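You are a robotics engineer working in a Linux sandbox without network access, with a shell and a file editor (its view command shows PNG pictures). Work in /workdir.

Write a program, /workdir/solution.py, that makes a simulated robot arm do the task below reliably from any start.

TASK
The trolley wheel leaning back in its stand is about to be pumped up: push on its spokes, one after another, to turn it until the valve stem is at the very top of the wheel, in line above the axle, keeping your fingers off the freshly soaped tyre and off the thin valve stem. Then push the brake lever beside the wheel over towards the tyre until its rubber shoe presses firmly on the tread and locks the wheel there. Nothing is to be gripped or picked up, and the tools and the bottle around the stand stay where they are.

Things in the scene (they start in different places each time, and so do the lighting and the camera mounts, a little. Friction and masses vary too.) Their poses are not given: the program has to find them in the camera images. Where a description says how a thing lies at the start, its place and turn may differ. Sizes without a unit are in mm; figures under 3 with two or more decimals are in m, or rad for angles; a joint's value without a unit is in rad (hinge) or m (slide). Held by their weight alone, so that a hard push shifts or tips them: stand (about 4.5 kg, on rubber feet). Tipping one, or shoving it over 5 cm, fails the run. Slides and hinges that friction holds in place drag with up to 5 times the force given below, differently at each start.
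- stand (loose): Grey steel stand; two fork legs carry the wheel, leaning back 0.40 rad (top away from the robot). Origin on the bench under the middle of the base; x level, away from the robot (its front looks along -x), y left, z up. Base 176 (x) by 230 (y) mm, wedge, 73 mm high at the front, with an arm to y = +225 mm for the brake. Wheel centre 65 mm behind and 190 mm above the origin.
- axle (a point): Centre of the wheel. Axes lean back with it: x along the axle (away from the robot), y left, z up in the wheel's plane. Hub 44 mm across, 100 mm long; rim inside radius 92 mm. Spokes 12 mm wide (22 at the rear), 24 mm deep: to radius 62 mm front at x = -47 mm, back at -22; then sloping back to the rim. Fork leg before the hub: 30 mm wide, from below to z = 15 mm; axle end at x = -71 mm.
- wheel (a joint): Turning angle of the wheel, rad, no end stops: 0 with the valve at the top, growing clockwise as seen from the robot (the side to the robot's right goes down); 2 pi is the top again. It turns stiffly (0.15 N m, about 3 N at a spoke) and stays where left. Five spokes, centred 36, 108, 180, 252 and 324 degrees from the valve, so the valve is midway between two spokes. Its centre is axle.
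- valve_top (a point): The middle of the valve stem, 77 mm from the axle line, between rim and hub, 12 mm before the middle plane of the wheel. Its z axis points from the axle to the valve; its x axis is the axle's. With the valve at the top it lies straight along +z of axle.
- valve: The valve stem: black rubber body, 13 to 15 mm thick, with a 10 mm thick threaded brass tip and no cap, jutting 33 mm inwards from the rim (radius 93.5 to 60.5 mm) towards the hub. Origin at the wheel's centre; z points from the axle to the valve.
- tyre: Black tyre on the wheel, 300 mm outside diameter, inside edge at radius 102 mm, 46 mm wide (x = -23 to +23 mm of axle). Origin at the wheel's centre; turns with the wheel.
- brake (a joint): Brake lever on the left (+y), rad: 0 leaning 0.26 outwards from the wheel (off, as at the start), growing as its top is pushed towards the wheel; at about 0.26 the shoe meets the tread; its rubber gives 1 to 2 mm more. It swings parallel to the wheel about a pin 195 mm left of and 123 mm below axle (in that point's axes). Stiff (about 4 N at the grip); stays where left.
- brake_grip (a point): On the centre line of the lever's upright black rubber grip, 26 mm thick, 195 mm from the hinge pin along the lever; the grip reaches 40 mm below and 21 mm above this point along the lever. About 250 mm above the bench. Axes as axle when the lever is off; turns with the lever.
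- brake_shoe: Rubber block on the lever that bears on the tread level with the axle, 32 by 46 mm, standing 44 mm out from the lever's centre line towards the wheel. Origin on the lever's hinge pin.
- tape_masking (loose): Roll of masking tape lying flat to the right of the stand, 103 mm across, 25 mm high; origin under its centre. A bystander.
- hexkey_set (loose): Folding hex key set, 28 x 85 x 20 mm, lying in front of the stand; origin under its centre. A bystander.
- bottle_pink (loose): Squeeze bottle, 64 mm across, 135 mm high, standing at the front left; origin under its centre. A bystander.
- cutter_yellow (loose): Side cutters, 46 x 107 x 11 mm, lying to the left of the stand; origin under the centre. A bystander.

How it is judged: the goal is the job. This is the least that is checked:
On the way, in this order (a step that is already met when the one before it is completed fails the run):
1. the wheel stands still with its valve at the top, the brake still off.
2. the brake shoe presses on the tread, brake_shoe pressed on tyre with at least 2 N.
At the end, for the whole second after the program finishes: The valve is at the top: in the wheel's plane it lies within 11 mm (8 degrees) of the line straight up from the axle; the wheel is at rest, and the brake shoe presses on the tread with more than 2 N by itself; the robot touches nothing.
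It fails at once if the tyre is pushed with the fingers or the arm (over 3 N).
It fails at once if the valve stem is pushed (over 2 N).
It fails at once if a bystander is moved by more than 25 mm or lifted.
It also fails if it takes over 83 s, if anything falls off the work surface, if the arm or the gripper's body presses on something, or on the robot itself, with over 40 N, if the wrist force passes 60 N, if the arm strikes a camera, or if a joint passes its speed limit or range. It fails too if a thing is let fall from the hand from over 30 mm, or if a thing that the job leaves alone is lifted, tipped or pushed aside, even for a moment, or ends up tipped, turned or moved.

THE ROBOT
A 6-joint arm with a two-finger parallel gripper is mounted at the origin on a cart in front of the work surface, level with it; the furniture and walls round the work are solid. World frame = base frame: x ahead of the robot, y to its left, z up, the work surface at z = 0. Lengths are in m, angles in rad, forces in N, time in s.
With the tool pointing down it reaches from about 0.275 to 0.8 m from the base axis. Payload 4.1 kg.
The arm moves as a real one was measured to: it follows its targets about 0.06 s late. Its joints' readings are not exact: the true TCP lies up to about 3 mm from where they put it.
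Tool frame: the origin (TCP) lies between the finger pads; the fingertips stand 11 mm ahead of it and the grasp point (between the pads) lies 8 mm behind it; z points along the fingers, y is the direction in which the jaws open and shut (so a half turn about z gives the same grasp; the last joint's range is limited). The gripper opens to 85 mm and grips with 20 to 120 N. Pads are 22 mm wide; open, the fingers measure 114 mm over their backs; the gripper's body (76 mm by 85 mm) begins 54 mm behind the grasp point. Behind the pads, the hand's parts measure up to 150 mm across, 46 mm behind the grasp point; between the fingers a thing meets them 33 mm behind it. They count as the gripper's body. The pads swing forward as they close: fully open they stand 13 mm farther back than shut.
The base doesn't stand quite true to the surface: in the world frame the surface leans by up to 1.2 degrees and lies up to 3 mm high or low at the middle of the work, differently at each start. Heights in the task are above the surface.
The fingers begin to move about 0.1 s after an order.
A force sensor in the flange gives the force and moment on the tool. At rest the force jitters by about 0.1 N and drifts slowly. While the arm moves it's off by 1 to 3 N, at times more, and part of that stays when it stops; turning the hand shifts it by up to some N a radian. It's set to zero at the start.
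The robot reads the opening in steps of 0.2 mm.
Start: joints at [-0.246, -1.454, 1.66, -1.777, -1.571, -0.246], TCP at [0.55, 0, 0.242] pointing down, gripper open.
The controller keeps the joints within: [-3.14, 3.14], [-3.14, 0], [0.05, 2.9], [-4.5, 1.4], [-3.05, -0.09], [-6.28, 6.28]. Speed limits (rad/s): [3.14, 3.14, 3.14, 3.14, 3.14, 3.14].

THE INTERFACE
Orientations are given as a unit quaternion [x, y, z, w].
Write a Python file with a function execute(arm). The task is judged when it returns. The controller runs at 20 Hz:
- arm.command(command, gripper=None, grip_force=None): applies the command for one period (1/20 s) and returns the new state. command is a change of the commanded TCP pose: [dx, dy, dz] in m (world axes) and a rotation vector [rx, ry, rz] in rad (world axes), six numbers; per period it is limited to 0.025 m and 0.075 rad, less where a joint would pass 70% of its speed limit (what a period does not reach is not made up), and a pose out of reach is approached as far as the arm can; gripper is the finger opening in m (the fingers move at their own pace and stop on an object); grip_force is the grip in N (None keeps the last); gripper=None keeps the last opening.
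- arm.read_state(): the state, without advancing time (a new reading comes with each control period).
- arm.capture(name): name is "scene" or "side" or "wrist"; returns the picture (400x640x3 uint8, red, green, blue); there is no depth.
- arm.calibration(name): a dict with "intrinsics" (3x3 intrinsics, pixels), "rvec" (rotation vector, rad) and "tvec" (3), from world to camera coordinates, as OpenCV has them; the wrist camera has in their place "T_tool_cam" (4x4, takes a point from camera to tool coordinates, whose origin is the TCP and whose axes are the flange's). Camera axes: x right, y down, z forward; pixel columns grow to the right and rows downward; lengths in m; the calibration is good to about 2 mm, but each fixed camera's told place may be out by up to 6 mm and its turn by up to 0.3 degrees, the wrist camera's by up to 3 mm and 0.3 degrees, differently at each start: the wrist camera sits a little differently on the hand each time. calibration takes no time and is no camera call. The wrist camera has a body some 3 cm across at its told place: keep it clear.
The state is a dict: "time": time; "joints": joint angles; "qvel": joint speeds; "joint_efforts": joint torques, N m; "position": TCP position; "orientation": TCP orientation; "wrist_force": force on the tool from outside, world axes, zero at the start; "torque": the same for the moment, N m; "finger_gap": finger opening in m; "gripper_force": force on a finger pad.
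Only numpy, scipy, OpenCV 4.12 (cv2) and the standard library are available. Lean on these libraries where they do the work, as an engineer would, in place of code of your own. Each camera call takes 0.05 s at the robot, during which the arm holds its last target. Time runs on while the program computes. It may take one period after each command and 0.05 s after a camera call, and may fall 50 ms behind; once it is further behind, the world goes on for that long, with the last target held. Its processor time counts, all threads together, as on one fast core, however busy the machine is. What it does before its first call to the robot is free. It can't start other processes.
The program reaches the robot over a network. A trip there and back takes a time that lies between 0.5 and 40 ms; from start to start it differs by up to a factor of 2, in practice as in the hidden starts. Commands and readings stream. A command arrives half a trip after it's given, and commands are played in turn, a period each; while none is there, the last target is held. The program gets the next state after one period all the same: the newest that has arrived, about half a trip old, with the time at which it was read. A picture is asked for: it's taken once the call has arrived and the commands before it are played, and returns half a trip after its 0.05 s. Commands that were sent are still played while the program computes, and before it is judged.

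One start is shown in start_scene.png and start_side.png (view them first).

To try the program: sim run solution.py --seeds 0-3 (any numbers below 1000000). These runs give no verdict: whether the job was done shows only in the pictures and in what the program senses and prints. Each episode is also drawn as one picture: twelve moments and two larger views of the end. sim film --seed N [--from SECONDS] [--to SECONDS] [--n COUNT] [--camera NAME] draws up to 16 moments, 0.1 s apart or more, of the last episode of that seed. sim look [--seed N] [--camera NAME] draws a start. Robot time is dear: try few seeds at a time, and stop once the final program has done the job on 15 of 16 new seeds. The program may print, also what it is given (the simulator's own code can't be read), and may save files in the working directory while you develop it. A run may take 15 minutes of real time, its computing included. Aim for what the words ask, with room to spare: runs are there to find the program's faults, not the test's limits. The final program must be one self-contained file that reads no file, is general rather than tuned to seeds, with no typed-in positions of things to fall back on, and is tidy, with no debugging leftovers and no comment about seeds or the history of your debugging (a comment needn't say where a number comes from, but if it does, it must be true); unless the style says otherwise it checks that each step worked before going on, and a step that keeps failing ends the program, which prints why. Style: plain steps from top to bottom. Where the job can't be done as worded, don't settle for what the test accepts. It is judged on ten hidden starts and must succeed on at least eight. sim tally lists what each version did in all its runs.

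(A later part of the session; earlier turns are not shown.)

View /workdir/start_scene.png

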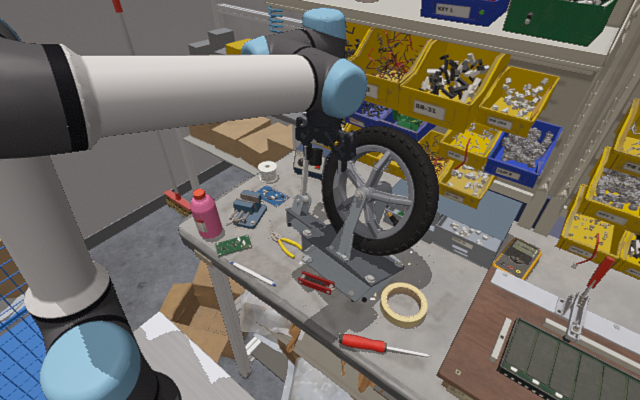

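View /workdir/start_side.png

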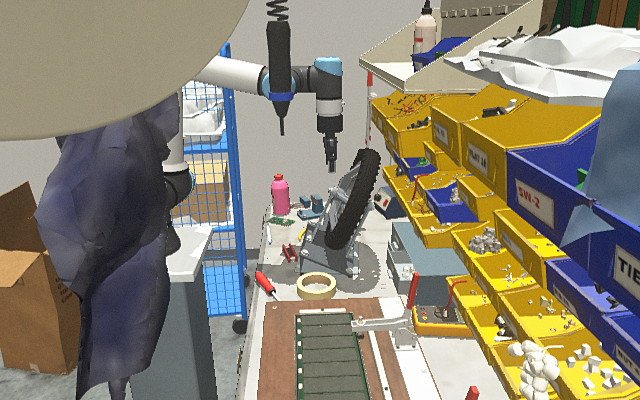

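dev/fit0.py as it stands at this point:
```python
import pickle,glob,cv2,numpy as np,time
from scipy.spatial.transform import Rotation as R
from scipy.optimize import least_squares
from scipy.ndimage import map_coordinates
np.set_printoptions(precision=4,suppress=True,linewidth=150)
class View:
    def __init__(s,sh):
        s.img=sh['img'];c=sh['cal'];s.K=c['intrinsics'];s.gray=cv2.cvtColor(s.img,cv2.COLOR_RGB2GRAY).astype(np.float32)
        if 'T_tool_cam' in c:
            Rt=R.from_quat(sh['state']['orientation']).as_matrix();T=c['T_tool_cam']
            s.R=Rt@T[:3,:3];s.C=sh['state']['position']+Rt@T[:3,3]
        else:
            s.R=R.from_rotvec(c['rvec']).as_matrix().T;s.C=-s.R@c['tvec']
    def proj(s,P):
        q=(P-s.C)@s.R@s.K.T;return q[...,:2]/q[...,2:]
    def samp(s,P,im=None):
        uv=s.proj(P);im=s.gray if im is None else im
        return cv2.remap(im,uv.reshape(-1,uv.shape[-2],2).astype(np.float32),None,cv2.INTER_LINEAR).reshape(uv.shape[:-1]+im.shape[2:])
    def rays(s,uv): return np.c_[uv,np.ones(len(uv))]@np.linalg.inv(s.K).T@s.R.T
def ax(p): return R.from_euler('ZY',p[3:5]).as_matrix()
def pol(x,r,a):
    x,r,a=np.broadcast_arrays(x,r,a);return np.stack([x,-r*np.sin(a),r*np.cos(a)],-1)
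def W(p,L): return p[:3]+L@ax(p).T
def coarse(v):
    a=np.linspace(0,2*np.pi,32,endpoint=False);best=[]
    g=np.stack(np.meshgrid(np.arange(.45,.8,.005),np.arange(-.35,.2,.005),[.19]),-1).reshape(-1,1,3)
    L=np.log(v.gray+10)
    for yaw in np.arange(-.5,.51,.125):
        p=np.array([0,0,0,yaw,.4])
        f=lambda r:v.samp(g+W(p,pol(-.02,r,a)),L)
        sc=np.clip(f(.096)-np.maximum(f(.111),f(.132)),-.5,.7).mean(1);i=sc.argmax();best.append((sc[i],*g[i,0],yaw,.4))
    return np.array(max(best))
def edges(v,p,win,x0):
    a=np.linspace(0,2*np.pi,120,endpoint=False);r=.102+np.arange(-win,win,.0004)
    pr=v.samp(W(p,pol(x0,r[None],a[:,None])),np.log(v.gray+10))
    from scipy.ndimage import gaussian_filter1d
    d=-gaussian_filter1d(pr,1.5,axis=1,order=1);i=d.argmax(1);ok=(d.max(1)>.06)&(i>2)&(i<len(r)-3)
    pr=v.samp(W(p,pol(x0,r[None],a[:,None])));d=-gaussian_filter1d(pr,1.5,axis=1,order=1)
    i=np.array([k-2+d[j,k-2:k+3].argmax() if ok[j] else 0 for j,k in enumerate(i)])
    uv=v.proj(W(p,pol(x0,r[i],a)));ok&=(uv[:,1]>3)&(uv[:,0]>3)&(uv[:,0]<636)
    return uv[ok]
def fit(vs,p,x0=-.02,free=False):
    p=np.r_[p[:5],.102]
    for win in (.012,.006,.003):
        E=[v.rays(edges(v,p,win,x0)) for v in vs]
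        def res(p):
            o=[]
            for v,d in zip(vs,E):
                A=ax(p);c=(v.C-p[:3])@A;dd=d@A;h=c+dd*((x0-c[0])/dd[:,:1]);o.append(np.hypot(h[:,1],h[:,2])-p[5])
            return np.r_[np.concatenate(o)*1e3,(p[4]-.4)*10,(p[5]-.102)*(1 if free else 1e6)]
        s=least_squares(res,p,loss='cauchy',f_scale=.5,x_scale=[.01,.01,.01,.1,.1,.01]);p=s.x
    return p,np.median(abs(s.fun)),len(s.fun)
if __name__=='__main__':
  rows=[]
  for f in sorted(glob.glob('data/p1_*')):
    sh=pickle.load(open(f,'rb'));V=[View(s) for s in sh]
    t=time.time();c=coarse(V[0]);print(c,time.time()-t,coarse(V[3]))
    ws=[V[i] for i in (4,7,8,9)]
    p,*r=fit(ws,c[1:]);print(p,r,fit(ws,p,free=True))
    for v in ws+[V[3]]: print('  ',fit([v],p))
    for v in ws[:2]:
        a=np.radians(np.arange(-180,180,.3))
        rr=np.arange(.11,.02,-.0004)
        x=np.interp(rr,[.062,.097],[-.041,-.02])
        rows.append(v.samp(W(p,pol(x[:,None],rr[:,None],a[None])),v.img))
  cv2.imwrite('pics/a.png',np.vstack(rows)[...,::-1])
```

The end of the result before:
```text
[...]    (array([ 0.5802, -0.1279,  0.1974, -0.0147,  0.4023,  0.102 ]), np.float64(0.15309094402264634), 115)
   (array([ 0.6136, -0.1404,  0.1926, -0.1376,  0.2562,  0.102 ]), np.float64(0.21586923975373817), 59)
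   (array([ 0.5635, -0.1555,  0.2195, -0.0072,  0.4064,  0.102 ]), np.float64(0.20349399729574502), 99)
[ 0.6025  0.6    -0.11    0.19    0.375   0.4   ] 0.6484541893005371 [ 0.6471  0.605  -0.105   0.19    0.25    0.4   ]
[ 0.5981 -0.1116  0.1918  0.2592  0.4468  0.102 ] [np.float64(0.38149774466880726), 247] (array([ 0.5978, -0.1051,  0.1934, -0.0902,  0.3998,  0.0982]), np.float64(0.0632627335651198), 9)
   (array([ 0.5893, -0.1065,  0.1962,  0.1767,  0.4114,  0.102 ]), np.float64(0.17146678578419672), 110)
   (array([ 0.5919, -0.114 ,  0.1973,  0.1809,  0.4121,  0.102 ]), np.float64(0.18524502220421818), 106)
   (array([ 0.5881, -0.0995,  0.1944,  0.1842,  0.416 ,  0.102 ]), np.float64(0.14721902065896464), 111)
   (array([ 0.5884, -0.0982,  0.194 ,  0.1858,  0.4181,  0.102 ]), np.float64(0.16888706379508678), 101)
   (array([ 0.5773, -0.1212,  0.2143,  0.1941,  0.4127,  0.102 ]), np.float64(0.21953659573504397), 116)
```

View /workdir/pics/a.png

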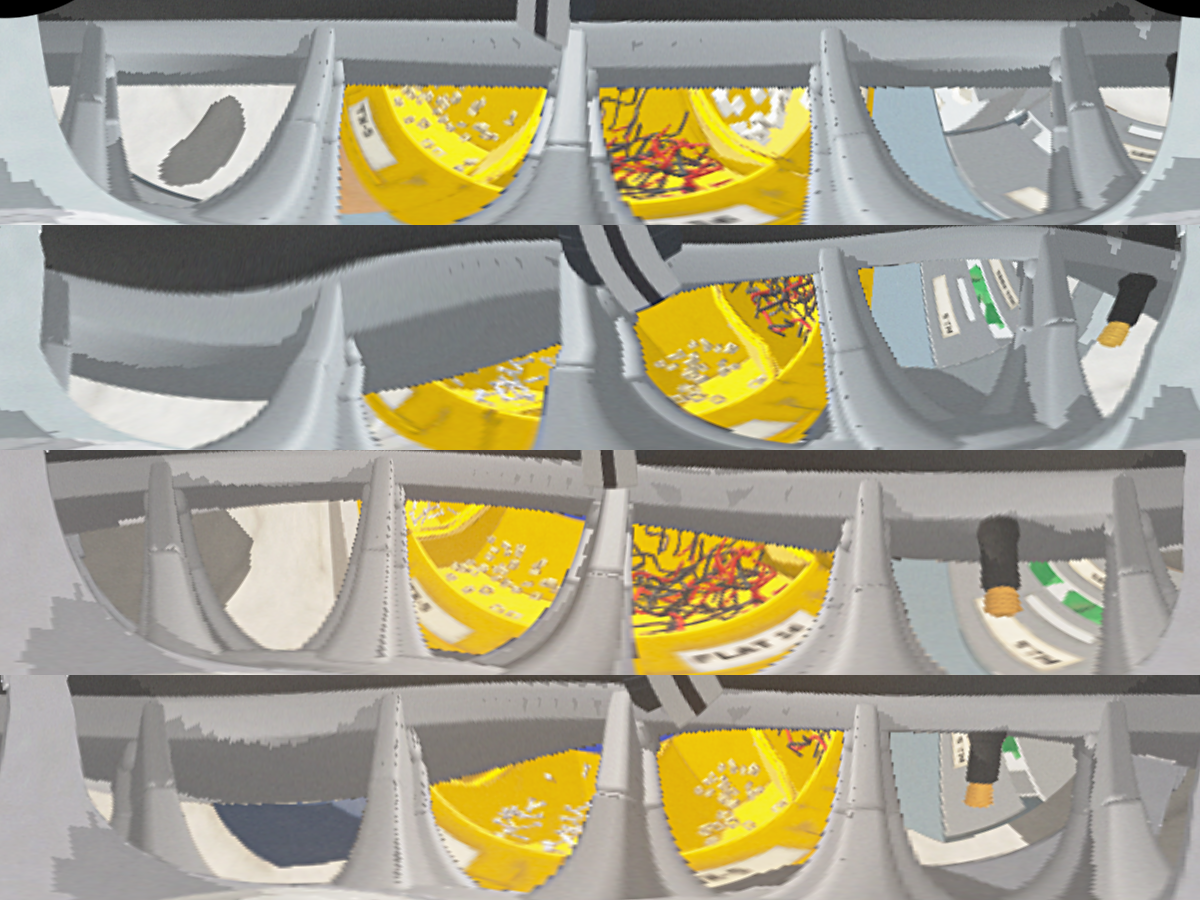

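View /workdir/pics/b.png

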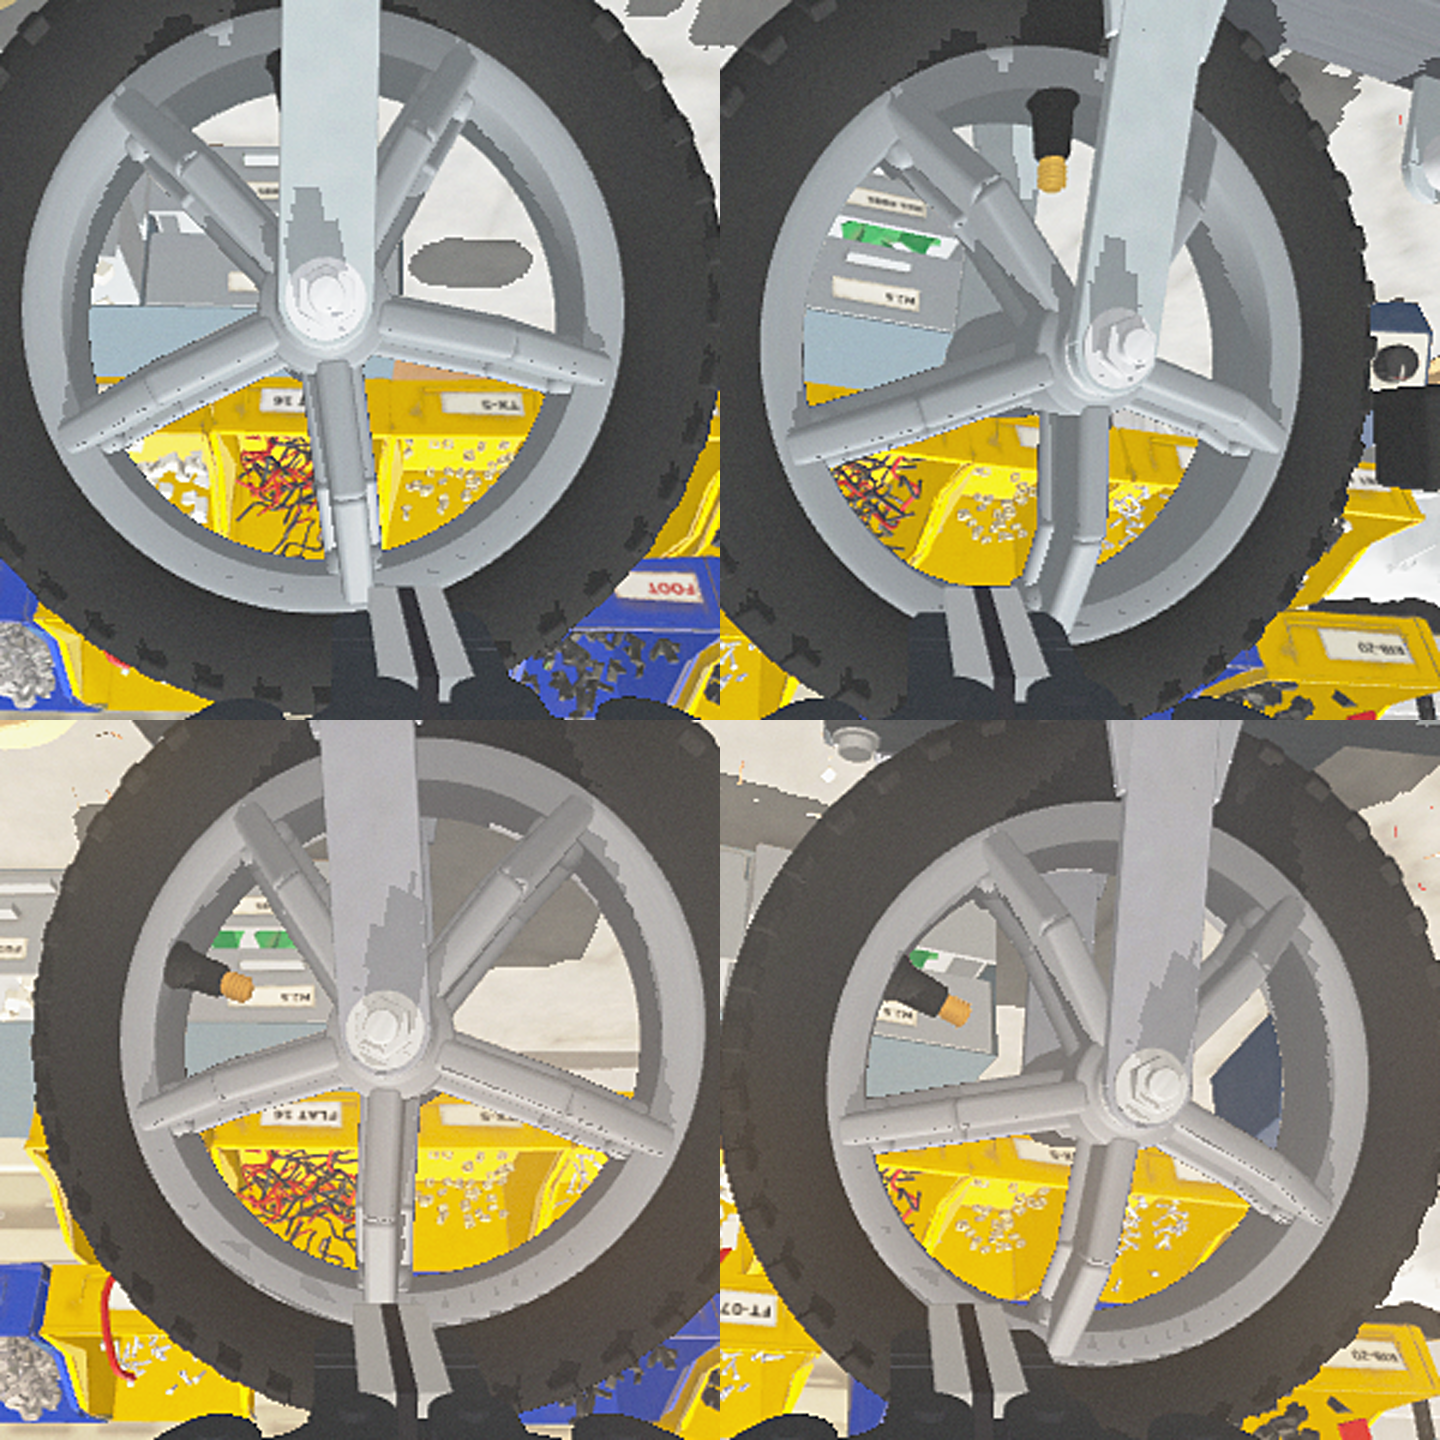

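```bash
cd /workdir; cat > dev/fit1.py <<'E'
import sys;sys.path.insert(0,'dev')
from fit0 import *
def tri(vs,uvs):
    A=0;b=0
    for v,uv in zip(vs,uvs):
        d=v.rays(np.array([uv]))[0];d/=np.linalg.norm(d);M=np.eye(3)-np.outer(d,d);A=A+M;b=b+M@v.C
    return np.linalg.solve(A,b)
for k,f in enumerate(sorted(glob.glob('data/p1_*'))):
    sh=pickle.load(open(f,'rb'));V=[View(s) for s in sh]
    ws=[V[i] for i in (4,7,8,9)]
    p0=[np.array([0.5827,-0.1355,0.2,-0.0145,0.4]),np.array([0.5893,-0.1065,0.1962,0.1767,0.4114])][k]
    E=[]
    for v in ws+[V[3]]:
        p=p0.copy()
        p,*_=fit([v],p);p,*_=fit([v],p);E.append(v.rays(edges(v,p,.003,-.02)))
    def res(p,vs,E):
        o=[]
        for v,d in zip(vs,E):
            A=ax(p);c=(v.C-p[:3])@A;dd=d@A;h=c+dd*((-.02-c[0])/dd[:,:1]);o.append(np.hypot(h[:,1],h[:,2])-p[5])
        return np.concatenate(o)*1e3
    for sel in ([0,1,2,3],[0,1,2],[0,1,2,3,4]):
        s=least_squares(res,np.r_[p0,.1],loss='cauchy',f_scale=.5,x_scale=[.01,.01,.01,.1,.1,.01],args=([(ws+[V[3]])[i] for i in sel],[E[i] for i in sel]));print(s.x,np.median(abs(s.fun)))
        if len(sel)==4:p=s.x
    z=lambda x,y,x0:(x0+(x+.5)/2.4-.5,(y+.5)/2.4-.5)
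    if k==0: P=tri(ws[:2],[z(326,298,190),z(1131-720,343,250)]);print('axle end',(P-p[:3])@ax(p))
    else:
        P=tri(ws[:2],[z(383,1025-720,190),z(1163-720,1084-720,250)]);print('axle end',(P-p[:3])@ax(p))
        P=tri(ws[:2],[z(237,987-720,190),z(956-720,1011-720,250)]);print('brass',(P-p[:3])@ax(p))
    uv=[[(583,199),(566,232),(553,187),(403,195)],[None,(622,220),None,(451,175)]][k]
    P=tri([v for v,u in zip(ws,uv) if u],[u for u in uv if u]);print('grip',(P-p[:3])@ax(p))
    print(V[4].img[int(z(1051-720,175,250)[1]),0], V[7].img[73,388] if k==0 else V[4].img[111,288])
E
python3 dev/fit1.py
```

```text
[ 0.5936 -0.1352  0.1904 -0.0124  0.3765  0.1075] 0.5285929508267312
[ 0.5937 -0.1352  0.1909 -0.0145  0.3792  0.1076] 0.5760839513649779
[ 0.596  -0.136   0.1893  0.0123  0.3671  0.1086] 0.6869795297921727
axle end [-0.0656  0.0004  0.0031]
grip [-0.0001  0.2413  0.0594]
[90 87 85] [198 157  74]
[ 0.6015 -0.1057  0.1872  0.1819  0.4173  0.1074] 0.516396377905376
[ 0.6024 -0.1053  0.1889  0.173   0.4387  0.1072] 0.6853522003236536
[ 0.6033 -0.1058  0.1884  0.1786  0.4448  0.1075] 0.7755644028698272
axle end [-0.0667  0.0002  0.0021]
brass [-0.0122 -0.0599 -0.0252]
grip [-0.0045  0.2395  0.0575]
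[126 113 103] [225 172  90]
```

```bash
cd /workdir; cat > solution.py <<'E'
"""Turn the trolley wheel by its spokes until the valve is at the top, then put the brake on.

The shut fingers serve as a pusher. Lengths are in m, angles in rad, forces in N.
A wheel pose is [x, y, z, yaw, lean] of the axle frame in the world. Angles round the
wheel are measured from the top, clockwise as seen from the robot.
"""
import cv2
import numpy as np
from scipy.ndimage import gaussian_filter1d
from scipy.optimize import least_squares
from scipy.spatial.transform import Rotation

PERIOD = 0.05

# The wheel and the brake, in the axle frame.
AXLE_HEIGHT = 0.190
LEAN = 0.40
LIP_X, LIP_RADIUS = -0.020, 0.1075      # where the grey rim visibly meets the black tyre
VALVE_X = -0.012
SPOKE_PITCH = 2 * np.pi / 5
BRAKE_PIN = np.array([0.0, 0.195, -0.123])
BRAKE_TRAVEL = 0.26                     # from off to upright, where the shoe meets the tread
GRIP_ARM, GRIP_RADIUS = 0.195, 0.013

# The hand: fingers along the axle, jaws across the push, camera on the side of the hub.
HAND = Rotation.from_matrix([[0, 0, 1], [0, 1, 0], [-1, 0, 0]])
TIP = 0.011                             # fingertips ahead of the TCP
FINGER_HALF = 0.008                     # half the thickness of the shut fingertips
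CLEAR_X = -0.090                        # fingertips this far forward clear the axle end
PUSH_X, PUSH_RADIUS = -0.030, 0.051     # deep enough for the spokes, short of valve and tyre
GRIP_PUSH_X = 0.013
LOOK_DISTANCE = 0.31

VALVE_TOLERANCE = np.radians(2.0)
MAX_STROKES = 6


class StepFailed(Exception):
    """A step did not work; the message says why."""


def wrap(angle):
    return (angle + np.pi) % (2 * np.pi) - np.pi


def axes(wheel):
    return Rotation.from_euler("ZY", wheel[3:5])


def to_world(wheel, points):
    return wheel[:3] + np.asarray(points) @ axes(wheel).as_matrix().T


def polar(x, radius, angle, aside=0.0):
    """Axle-frame points, optionally set aside (clockwise) from their radial line."""
    x, radius, angle, aside = np.broadcast_arrays(x, radius, angle, aside)
    sin, cos = np.sin(angle), np.cos(angle)
    return np.stack([x, -radius * sin - aside * cos, radius * cos - aside * sin], axis=-1)


# ---------------------------------------------------------------- seeing

class Picture:
    """A camera picture that can be sampled at world points."""

    def __init__(self, arm, name):
        self.rgb = arm.capture(name).astype(np.float32)
        self.grey = cv2.cvtColor(self.rgb, cv2.COLOR_RGB2GRAY)
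        calibration = arm.calibration(name)
        self.intrinsics = np.asarray(calibration["intrinsics"])
        if name == "wrist":
            state = arm.read_state()
            tool = Rotation.from_quat(state["orientation"]).as_matrix()
            mount = np.asarray(calibration["T_tool_cam"])
            self.axes = tool @ mount[:3, :3]
            self.origin = state["position"] + tool @ mount[:3, 3]
        else:
            self.axes = Rotation.from_rotvec(np.ravel(calibration["rvec"])).as_matrix().T
            self.origin = -self.axes @ np.ravel(calibration["tvec"])

    def sample(self, image, points):
        """Values of image (grey or rgb) at the points; NaN outside the picture."""
        pixels = (points - self.origin) @ (self.axes @ self.intrinsics.T)
        pixels = (pixels[..., :2] / pixels[..., 2:]).astype(np.float32)
        values = cv2.remap(image, pixels.reshape(len(pixels), -1, 2), None, cv2.INTER_LINEAR,
                           borderValue=(np.nan,) * 3)
        return values.reshape(points.shape[:-1] + image.shape[2:])


def search_wheel(picture, centres, yaws):
    """The pose, of those offered, that best shows a light rim inside a dark tyre."""
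    angles = np.linspace(0, 2 * np.pi, 32, endpoint=False)
    brightness = np.log(picture.grey + 10)
    best_score, best = -np.inf, None
    for yaw in yaws:
        turned = np.array([0, 0, 0, yaw, LEAN])
        rim, wall, shoulder = (
            picture.sample(brightness, centres[:, None] + to_world(turned, polar(LIP_X, r, angles)))
            for r in (0.100, 0.116, 0.136))
        contrast = np.nan_to_num(rim - np.maximum(wall, shoulder))
        scores = np.clip(contrast, -0.5, 0.7).mean(axis=1)
        if scores.max() > best_score:
            best_score, best = scores.max(), np.r_[centres[scores.argmax()], yaw, LEAN]
    return best


def lip_rays(picture, wheel, window):
    """Lines of sight to the light-to-dark edge within window of the expected rim lip."""
    angles = np.linspace(0, 2 * np.pi, 120, endpoint=False)
    radii = LIP_RADIUS + np.arange(-window, window, 0.0003)
    points = to_world(wheel, polar(LIP_X, radii, angles[:, None]))
    profiles = picture.sample(picture.grey, points)
    seen = np.isfinite(profiles).all(axis=1)
    points, profiles = points[seen], profiles[seen]
    fall = -gaussian_filter1d(profiles, 2.0, axis=1, order=1)
    tyre = np.median(profiles[:, -1])
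    dark_beyond = np.roll(profiles, -6, axis=1) < 1.4 * tyre + 5
    fall = np.where(dark_beyond, fall, 0)
    found = fall.max(axis=1) > 2
    return points[found, fall.argmax(axis=1)[found]] - picture.origin


def fit_wheel(picture, guess, slack):
    """Fit the rim lip, each pose figure staying within about its slack of the guess."""
    def misfit_mm(wheel, rays):
        turn = axes(wheel).as_matrix()
        eye, rays = (picture.origin - wheel[:3]) @ turn, rays @ turn
        hits = eye + rays * (LIP_X - eye[0]) / rays[:, :1]
        return 1000 * (np.hypot(hits[:, 1], hits[:, 2]) - LIP_RADIUS)

    def residuals(wheel, rays):
        misfit = misfit_mm(wheel, rays)
        robust = np.sign(misfit) * np.sqrt(np.log1p((misfit / 0.5) ** 2))
        return np.r_[robust, (wheel - guess) / slack]

    wheel = guess
    for window in (0.012, 0.006, 0.004):
        rays = lip_rays(picture, wheel, window)
        if len(rays) < 60:
            return None
        wheel = least_squares(residuals, wheel, args=(rays,), x_scale=slack, ftol=1e-4).x
    return wheel if np.sum(np.abs(misfit_mm(wheel, rays)) < 1.0) >= 60 else None


def find_valve(picture, wheel):
    """The valve's angle and a score up to 1: a black stem, clear at its sides, tipped with brass."""
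    angles = np.radians(np.arange(-180, 180, 0.25))

    def colours(radii, asides):
        radii, asides = (grid.ravel() for grid in np.meshgrid(radii, asides))
        points = polar(VALVE_X, radii, angles[:, None], asides)
        return picture.sample(picture.rgb, to_world(wheel, points))

    tyre = np.nanmedian(colours([0.120], [0.0]).max(axis=-1))
    rim = np.nanmedian(colours([0.102], [0.0]).max(axis=-1))

    def blackness(asides):
        level = colours(np.linspace(0.075, 0.089, 6), asides).max(axis=-1)
        return np.clip(1.2 - 2.4 * (level - tyre) / (rim - tyre), 0, 1).mean(axis=1)

    stem = blackness(np.linspace(-0.0055, 0.0055, 7))
    sides = blackness([-0.010, -0.008, 0.008, 0.010])
    red, green, blue = np.moveaxis(colours([0.063, 0.0655, 0.068], [-0.003, 0, 0.003]), -1, 0)
    brass = ((red - blue > 0.25 * red) & (red - green > 0.2 * (red - blue))).mean(axis=1)
    outline = np.nan_to_num(stem - sides)
    outline = gaussian_filter1d(outline, 2, mode="wrap")
    scores = outline * (0.5 + 0.5 * gaussian_filter1d(brass, 4, mode="wrap"))
    return angles[scores.argmax()], scores.max()


# ---------------------------------------------------------------- moving

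class Hand:
    """Moves the shut hand through absolute poses (TCP position, rotation)."""

    def __init__(self, arm):
        self.arm = arm
        self.state = arm.read_state()
        self.position, self.rotation = self.measured()

    def measured(self):
        return np.array(self.state["position"]), Rotation.from_quat(self.state["orientation"])

    def force(self):
        return np.array(self.state["wrist_force"])

    def step(self, position, rotation):
        change = np.r_[position - self.position, (rotation * self.rotation.inv()).as_rotvec()]
        self.state = self.arm.command(change, gripper=0.0, grip_force=120)
        self.position, self.rotation = position, rotation

    def rest(self, seconds):
        """Hold the pose; returns the mean force over the second half of the wait."""
        forces = []
        for _ in range(round(seconds / PERIOD)):
            self.step(self.position, self.rotation)
            forces.append(self.force())
        return np.mean(forces[len(forces) // 2:], axis=0)

    def follow(self, path, seconds, force_limit):
        """Follow path(0..1) with smooth ends; stops and returns False at the force limit."""
        count = int(1.25 * max(seconds, 0.25) / PERIOD) + 1
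        middles = (np.arange(count) + 0.5) / count
        speeds = np.minimum(1, 5 * np.minimum(middles, 1 - middles))
        tare = self.force()
        for share in np.cumsum(speeds) / speeds.sum():
            self.step(*path(share))
            if np.linalg.norm(self.force() - tare) > force_limit:
                return False
        return True

    def line(self, position, rotation, speed, force_limit):
        start, start_rotation = self.position, self.rotation
        turn = (rotation * start_rotation.inv()).as_rotvec()
        seconds = max(np.linalg.norm(position - start) / speed, np.linalg.norm(turn) / 1.1)
        return self.follow(lambda s: (start + s * (position - start),
                                      Rotation.from_rotvec(s * turn) * start_rotation),
                           seconds, force_limit)

    def travel(self, position, rotation):
        """Go through free air, making up whatever the joint speed limits held back."""
        for _ in range(3):
            if not self.line(position, rotation, speed=0.22, force_limit=25):
                raise StepFailed("the hand met something on its way through free air")
            self.rest(0.3)
            self.position, self.rotation = self.measured()
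            if (np.linalg.norm(self.position - position) < 0.001
                    and (self.rotation * rotation.inv()).magnitude() < 0.005):
                return
        raise StepFailed(f"the hand cannot reach {np.round(position, 3)}")


def finger_pose(wheel, tip, roll):
    """Hand pose with the fingertips at tip (axle frame), rolled about the axle's direction."""
    return (to_world(wheel, tip - [TIP, 0, 0]),
            axes(wheel) * Rotation.from_euler("x", roll) * HAND)


# ---------------------------------------------------------------- the steps

def look(hand, wheel, bearing):
    """A wrist picture from along the axle, or from bearing to its right, past the fingers."""
    sight = axes(wheel) * Rotation.from_euler("z", bearing)
    rotation = sight * Rotation.from_euler("y", 0.04) * HAND
    camera = wheel[:3] - sight.apply([LOOK_DISTANCE, 0, 0])
    mount = np.asarray(hand.arm.calibration("wrist")["T_tool_cam"])[:3, 3]
    hand.travel(camera - rotation.apply(mount), rotation)
    return Picture(hand.arm, "wrist")


def back_away(hand):
    """Leave the start up and backwards, then begin to roll the camera under the hand."""
    hand.travel(hand.position + [-0.08, 0, 0.09], hand.rotation)
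    hand.travel(hand.position + [0, 0, 0.02],
                Rotation.from_euler("YX", [1.0, -np.pi / 2]) * HAND)


def locate_roughly(hand):
    """Search the bench within the arm's reach for the wheel, in the scene picture."""
    grid = np.meshgrid(np.arange(0.40, 0.85, 0.008), np.arange(-0.40, 0.40, 0.008), AXLE_HEIGHT)
    centres = np.stack(grid, axis=-1).reshape(-1, 3)
    for _ in range(3):
        picture = Picture(hand.arm, "scene")
        guess = search_wheel(picture, centres, np.linspace(-0.6, 0.6, 7))
        wheel = fit_wheel(picture, guess, slack=[0.02, 0.02, 0.001, 0.3, 0.02])
        if wheel is not None:
            return wheel
    raise StepFailed("no wheel found in the scene picture")


def survey(hand, rough):
    """The wheel's pose and the valve's angle, from either side so as to see behind the fork."""
    shifts = np.arange(-0.024, 0.025, 0.004)
    centres = rough[:3] + np.stack(np.meshgrid(shifts, shifts, shifts[3:-3]), axis=-1).reshape(-1, 3)
    for bearing in (0.45, 0.60):
        wheels, valves = [], []
        for side in (-1, 1):
            picture = look(hand, rough, side * bearing)
            guess = search_wheel(picture, centres, [rough[3]])
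            wheel = fit_wheel(picture, guess, slack=[0.02, 0.02, 0.02, 0.1, 0.02])
            if wheel is not None:
                wheels.append(wheel)
                valves.append(find_valve(picture, wheel))
        print("DEV", rough, wheels, valves)
        if len(wheels) == 2 and np.all(np.abs(wheels[0] - wheels[1]) < [0.01, 0.01, 0.01, 0.06, 0.06]):
            valve, score = max(valves, key=lambda found: found[1])
            if score > 0.5:
                return np.mean(wheels, axis=0), valve
    raise StepFailed("the wrist pictures do not agree on the wheel or do not show the valve")


def measure_valve(hand, wheel):
    """The valve's angle, seen from in front or, failing that, from a side."""
    for bearing in (0.0, -0.4, 0.4):
        picture = look(hand, wheel, bearing)
        seen = fit_wheel(picture, wheel, slack=[0.01, 0.01, 0.01, 0.001, 0.001])
        if seen is None:
            continue
        if np.linalg.norm(seen[:3] - wheel[:3]) > 0.008:
            raise StepFailed("the stand has moved")
        valve, score = find_valve(picture, seen)
        print("DEV", seen - wheel, np.degrees(valve), score)
        if score > 0.5:
            return valve
    raise StepFailed("lost sight of the valve")


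def push_spoke(hand, wheel, valve, turn, lead):
    """Turn the wheel by one spoke; lead is the angle by which a pushed spoke is ahead of the finger."""
    way = np.sign(turn)
    sweep = turn + way * (SPOKE_PITCH / 2 - lead)
    gaps = wrap(valve + SPOKE_PITCH * np.arange(1, 5))      # all but the valve's own gap
    start = gaps[np.abs(gaps + sweep / 2).argmin()]         # the sweep farthest from the fork
    end = start + sweep
    eased = end - way * 0.12

    def pose(x, angle):
        return finger_pose(wheel, polar(x, PUSH_RADIUS, angle), angle)

    def arc(first, last, force_limit):
        return hand.follow(lambda s: pose(PUSH_X, first + s * (last - first)),
                           abs(last - first) / 0.6, force_limit)

    hand.travel(*pose(CLEAR_X, start))
    if not hand.line(*pose(PUSH_X, start), speed=0.06, force_limit=8):
        hand.line(*pose(CLEAR_X, start), speed=0.06, force_limit=np.inf)
        raise StepFailed("the fingers met something on the way in between the spokes")
    if not arc(start, end, force_limit=32):
        raise StepFailed("the wheel does not turn")
    hand.rest(0.2)
    arc(end, eased, force_limit=np.inf)
    if not hand.line(*pose(CLEAR_X, eased), speed=0.12, force_limit=15):
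        raise StepFailed("the fingers caught on the way out of the wheel")


def turn_valve_to_top(hand, wheel, valve):
    """Push spoke after spoke the shorter way round, looking at the valve after each."""
    leads = {1: 0.33, -1: 0.33}
    for _ in range(MAX_STROKES):
        turn = -valve / np.ceil(abs(valve) / SPOKE_PITCH)
        way = 1 if turn > 0 else -1
        push_spoke(hand, wheel, valve, turn, leads[way])
        expected, valve = valve + turn, measure_valve(hand, wheel)
        overshoot = way * wrap(valve - expected)
        print(f"pushed a spoke {np.degrees(turn):+.1f} deg; valve now at {np.degrees(valve):+.1f} deg")
        if abs(valve) < VALVE_TOLERANCE:
            return
        leads[way] += np.clip(overshoot, -0.1, 0.1)
    raise StepFailed("the valve does not come to the top")


def apply_brake(hand, wheel):
    def pose(x, lever):
        lean = lever - BRAKE_TRAVEL
        return finger_pose(wheel, BRAKE_PIN + polar(x, GRIP_ARM, lean, -GRIP_RADIUS - FINGER_HALF), 0)

    hand.travel(*pose(CLEAR_X, -0.08))
    if not hand.line(*pose(GRIP_PUSH_X, -0.08), speed=0.08, force_limit=8):
        raise StepFailed("the fingers met something on the way in beside the brake lever")
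    tare = hand.rest(0.3)
    across = axes(wheel).apply([0, -1, 0])
    lever, forces = -0.08, []
    while lever < 0.33:
        lever += 0.005 if lever < 0.2 else 0.001
        hand.step(*pose(GRIP_PUSH_X, lever))
        force = (tare - hand.force()) @ across
        if 0.08 < lever < 0.22:
            forces.append(force)
        if lever > 0.22 and force > np.median(forces) + 6 or force > 26:
            break
    print("DEV brake", lever, np.median(forces), force)
    hand.rest(0.4)
    hand.line(*pose(GRIP_PUSH_X, lever - 0.06), speed=0.01, force_limit=np.inf)
    hand.line(*pose(CLEAR_X, lever - 0.06), speed=0.12, force_limit=np.inf)


def execute(arm):
    hand = Hand(arm)
    try:
        back_away(hand)
        rough = locate_roughly(hand)
        wheel, valve = survey(hand, rough)
        print(f"axle at {np.round(wheel[:3], 3)}; valve at {np.degrees(valve):+.1f} deg")
        turn_valve_to_top(hand, wheel, valve)
        apply_brake(hand, wheel)
        valve = measure_valve(hand, wheel)
    except StepFailed as reason:
        print(f"stopped: {reason}")
E
cat > dev/offline.py <<'E'
import sys,pickle,glob,time,numpy as np
sys.path.insert(0,'.')
import solution as S
np.set_printoptions(precision=4,suppress=True,linewidth=150)
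class Fake:
    def __init__(s,sh): s.sh=sh
    def capture(s,n): return s.sh['img']
    def calibration(s,n): return s.sh['cal']
    def read_state(s): return s.sh['state']
def pic(sh): return S.Picture(Fake(sh),sh['name'])
if __name__=='__main__':
  for f in sorted(glob.glob('data/p1_*')):
    sh=pickle.load(open(f,'rb'))
    for i in (0,3):
        t=time.time();rough=S.locate_roughly(S.Hand(Fake(sh[i])));print(rough,time.time()-t)
    for i in (4,7,8,9):
        t=time.time();p=pic(sh[i]);w=S.fit_wheel(p,rough,[.02,.02,.02,.1,.02]);t1=time.time()
        print(w, w is not None and S.find_valve(p,w),t1-t,time.time()-t1)
E
python3 dev/offline.py
```

```text
[ 0.5935 -0.1397  0.1933 -0.0046  0.4121] 0.34241652488708496
[ 0.5934 -0.1397  0.1935 -0.0041  0.4091] 0.29251575469970703
[ 0.5937 -0.135   0.1914 -0.0145  0.3972] (np.float64(2.8885199120506155), np.float64(0.06438793241977692)) 0.013444900512695312 0.022480010986328125
[ 0.5946 -0.1357  0.193  -0.0163  0.3957] (np.float64(3.01941960595019), np.float64(0.7202211520966751)) 0.017459392547607422 0.02086782455444336
[ 0.5925 -0.1353  0.1902 -0.0142  0.4023] (np.float64(3.0674161603800343), np.float64(0.11945284900538891)) 0.022810697555541992 0.020509004592895508
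[ 0.5922 -0.1354  0.1901 -0.0139  0.4017] (np.float64(3.045599544730105), np.float64(0.4869423522496069)) 0.019821882247924805 0.0196533203125
[ 0.6047 -0.106   0.1888  0.1888  0.4106] 0.267545223236084
[ 0.6049 -0.1059  0.1885  0.1899  0.4129] 0.2822744846343994
[ 0.6027 -0.1054  0.1884  0.1883  0.4129] (np.float64(2.011491962923465), np.float64(0.7435261433456317)) 0.015321731567382812 0.019870281219482422
[ 0.6044 -0.1059  0.1901  0.1817  0.4131] (np.float64(2.011491962923465), np.float64(0.914299314190298)) 0.012576580047607422 0.020128250122070312
[ 0.6008 -0.1056  0.187   0.1844  0.4171] (np.float64(2.007128639793479), np.float64(0.7373012915568773)) 0.017625808715820312 0.0189054012298584
[ 0.6014 -0.1056  0.1869  0.1846  0.4171] (np.float64(2.0027653166634933), np.float64(0.521541991799804)) 0.015048742294311523 0.0191497802734375
```

```bash
cd /workdir; cat > dev/rec_tail.py <<'E'

import pickle as _pk, os as _os
_execute=execute
class _Rec:
    def __init__(s,arm): s.arm=arm;s.log=[];s.shots=[]
    def command(s,c,**k):
        st=s.arm.command(c,**k);s.log.append((np.array(c),st));return st
    def read_state(s): return s.arm.read_state()
    def calibration(s,n): return s.arm.calibration(n)
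    def capture(s,n):
        im=s.arm.capture(n);s.shots.append(dict(name=n,img=im,state=s.arm.read_state(),cal=s.arm.calibration(n)));return im
_G={}
_survey=survey
def survey(hand,rough):
    w,v=_survey(hand,rough);_G['wheel']=w;_G['hand']=hand
    if TOUCH:
        hand.travel(*finger_pose(w,np.array([-.09,0,0]),0));t=hand.rest(.3);x=-.08
        hand.line(*finger_pose(w,np.array([x,0,0]),0),.03,5)
        while x<-.055 and (t-hand.force())@axes(w).apply([1,0,0])<3:
            x+=.0002;hand.step(*finger_pose(w,np.array([x,0,0]),0))
        print('touch x',axes(w).inv().apply(hand.state['position']-w[:3])[0]+TIP)
        hand.line(*finger_pose(w,np.array([-.09,0,0]),0),.05,50)
    return w,v
def execute(arm):
    np.set_printoptions(precision=4,suppress=True,linewidth=200,legacy='1.25')
    r=_Rec(arm)
    try:
        _execute(r)
        if 'POST' in globals(): POST(r)
    finally:
        name='data/r_%d.pkl'%int(abs(arm.calibration('scene')['tvec'][0])*1e5)
        _pk.dump(dict(log=r.log,shots=r.shots,wheel=_G.get('wheel')),open(name,'wb'));print(name)
E
(cat solution.py; echo TOUCH=True; cat dev/rec_tail.py) > dev/rec.py; sim run dev/rec.py --seeds 0-1
```

```text
seed 0: ran (52.11 s, 0.17 s of it while the program computed)
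  peaks (forces smoothed over 0.04 s; joint_speed as a share of its limit): {'wrist_N': 15.21, 'joint_speed': 0.7}
  printed:
    DEV [ 0.5936 -0.1396  0.1934 -0.0032  0.4094] [array([ 0.5925, -0.1351,  0.1902, -0.0147,  0.4006]), array([ 0.595 , -0.137 ,  0.193 , -0.0161,  0.3976])] [(3.0848694528999774, 0.06977202243159833), (3.023782929080176, 0.7403080718360436)]
    touch x -0.07088659347284339
    axle at [ 0.594 -0.136  0.192]; valve at +173.2 deg
    DEV [-0.0001  0.0013 -0.0004  0.     -0.    ] 115.49999999999999 0.8651957943365591
    pushed a spoke -57.8 deg; valve now at +115.5 deg
    DEV [-0.0001  0.0013 -0.0004 -0.     -0.    ] 58.00000000000001 0.6573862776669912
    pushed a spoke -57.7 deg; valve now at +58.0 deg
    DEV [-0.0002  0.0013 -0.0004  0.     -0.    ] -1.25 0.8576180321220772
    pushed a spoke -58.0 deg; valve now at -1.2 deg
    DEV brake 0.2630000000000001 4.542315715221528 10.95551878627563
    DEV [-0.0003  0.001  -0.0004  0.     -0.    ] -1.25 0.8375990901862111
    data/r_32470.pkl
seed 1: ran (64.11 s, 0.26 s of it while the program computed)
  peaks (forces smoothed over 0.04 s; joint_speed as a share of its limit): {'wrist_N': 12.58, 'joint_speed': 0.7}
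  printed:
    DEV [ 0.6049 -0.1059  0.1885  0.189   0.4129] [array([ 0.601 , -0.1053,  0.1875,  0.1836,  0.4154]), array([ 0.6054, -0.107 ,  0.1898,  0.1778,  0.4124])] [(2.0027653166634933, 0.7555805393399807), (2.011491962923465, 0.8792877274747496)]
    touch x -0.07109712789780537
    axle at [ 0.603 -0.106  0.189]; valve at +115.2 deg
    DEV [ 0.0001  0.0007  0.0002  0.     -0.    ] 57.25 0.730105124887733
    pushed a spoke -57.6 deg; valve now at +57.2 deg
    DEV [ 0.0001  0.0007  0.0002  0.     -0.    ] -4.25 0.816677957718537
    pushed a spoke -57.2 deg; valve now at -4.2 deg
    DEV [ 0.0001  0.0007  0.0002  0.     -0.    ] 8.25 0.8700315547042595
    pushed a spoke +4.2 deg; valve now at +8.2 deg
    DEV [ 0.0001  0.0007  0.0002  0.     -0.    ] 4.25 0.8523496545261469
    pushed a spoke -8.2 deg; valve now at +4.2 deg
    DEV [ 0.0001  0.0007  0.0002  0.     -0.    ] 0.0 0.8208082615347907
    pushed a spoke -4.2 deg; valve now at +0.0 deg
    DEV brake 0.24600000000000014 4.670933370028901 10.844792256069484
    DEV [ 0.0002  0.0004  0.0002  0.     -0.    ] 0.0 0.8228031105628125
    data/r_33441.pkl
seed 0 drawn, picture: /workdir/pics/film_5_0.png
seed 1 drawn, picture: /workdir/pics/film_5_1.png
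2 run
```

View /workdir/pics/film_5_1.png

```bash
cd /workdir; cat > dev/plot.py <<'E'
import sys,pickle,numpy as np,cv2
sys.path.insert(0,'.')
import solution as S
from scipy.spatial.transform import Rotation as R
def load(f):
    d=pickle.load(open(f,'rb'));w=d['wheel'];A=S.axes(w)
    t=np.array([s['time'] for c,s in d['log']]);P=np.array([s['position']+R.from_quat(s['orientation']).apply([0,0,.011]) for c,s in d['log']]);F=np.array([s['wrist_force'] for c,s in d['log']])
    return d,t,A.inv().apply(P-w[:3]),A.inv().apply(F)
if __name__=='__main__':
  rows=[]
  for f in sys.argv[1:]:
    d,t,P,F=load(f);a=np.arctan2(-P[:,1],P[:,2]);im=np.full((400,1600,3),255,np.uint8)
    ins=(P[:,0]>-.089);G=F.copy()
    for i in range(len(t)):
        if not ins[i]: ref=F[i]
        G[i]=F[i]-ref
    tan=-G[:,1]*np.cos(a)-G[:,2]*np.sin(a);rad=-G[:,1]*np.sin(a)+G[:,2]*np.cos(a)
    X=(t-8)/(t[-1]-8)*1600
    for y in range(-20,21,5): cv2.line(im,(0,200-y*9),(1600,200-y*9),(220,220,220));cv2.putText(im,str(y),(0,200-y*9),0,.4,(0,0,0))
    for v,c in((G[:,0],(0,0,255)),(tan,(0,150,0)),(rad,(255,0,0)),(a*10,(0,0,0)),(P[:,0]*100,(200,0,200))):
        cv2.polylines(im,[np.c_[X,200-v*9].astype(np.int32)],False,c)
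    for s in range(10,int(t[-1]),5): cv2.putText(im,str(s),(int((s-8)/(t[-1]-8)*1600),395),0,.4,(0,0,0))
    rows.append(im)
  cv2.imwrite('pics/a.png',np.vstack(rows))
E
python3 dev/plot.py data/r_32470.pkl data/r_33441.pkl
```

View /workdir/pics/a.png

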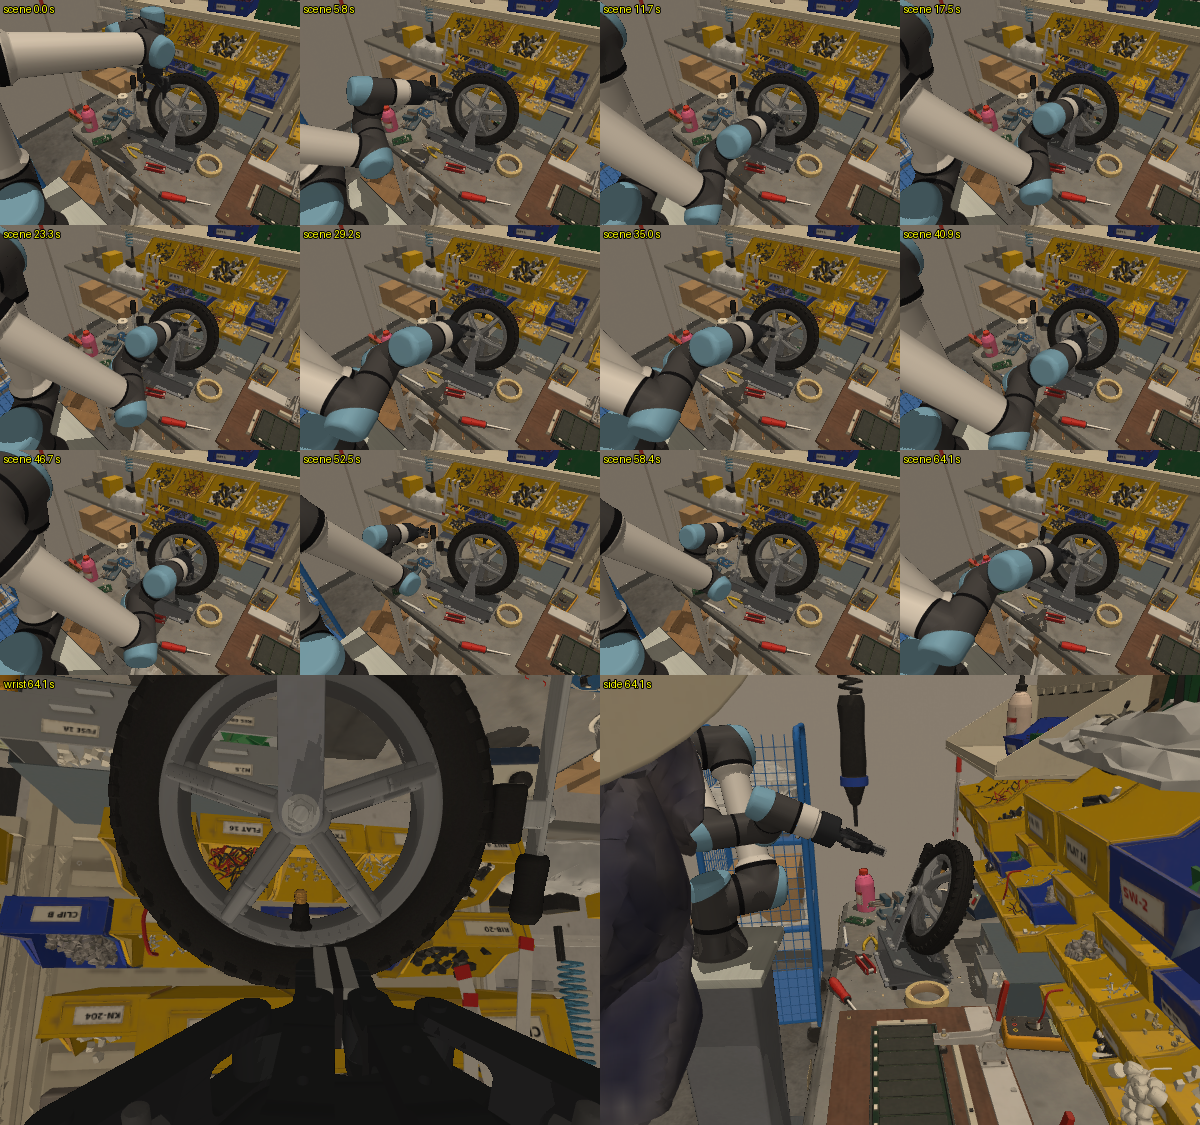

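```text
Traceback (most recent call last):
  File "/workdir/dev/plot.py", line 16, in <module>
    G[i]=F[i]-ref
              ^^^
NameError: name 'ref' is not defined
```

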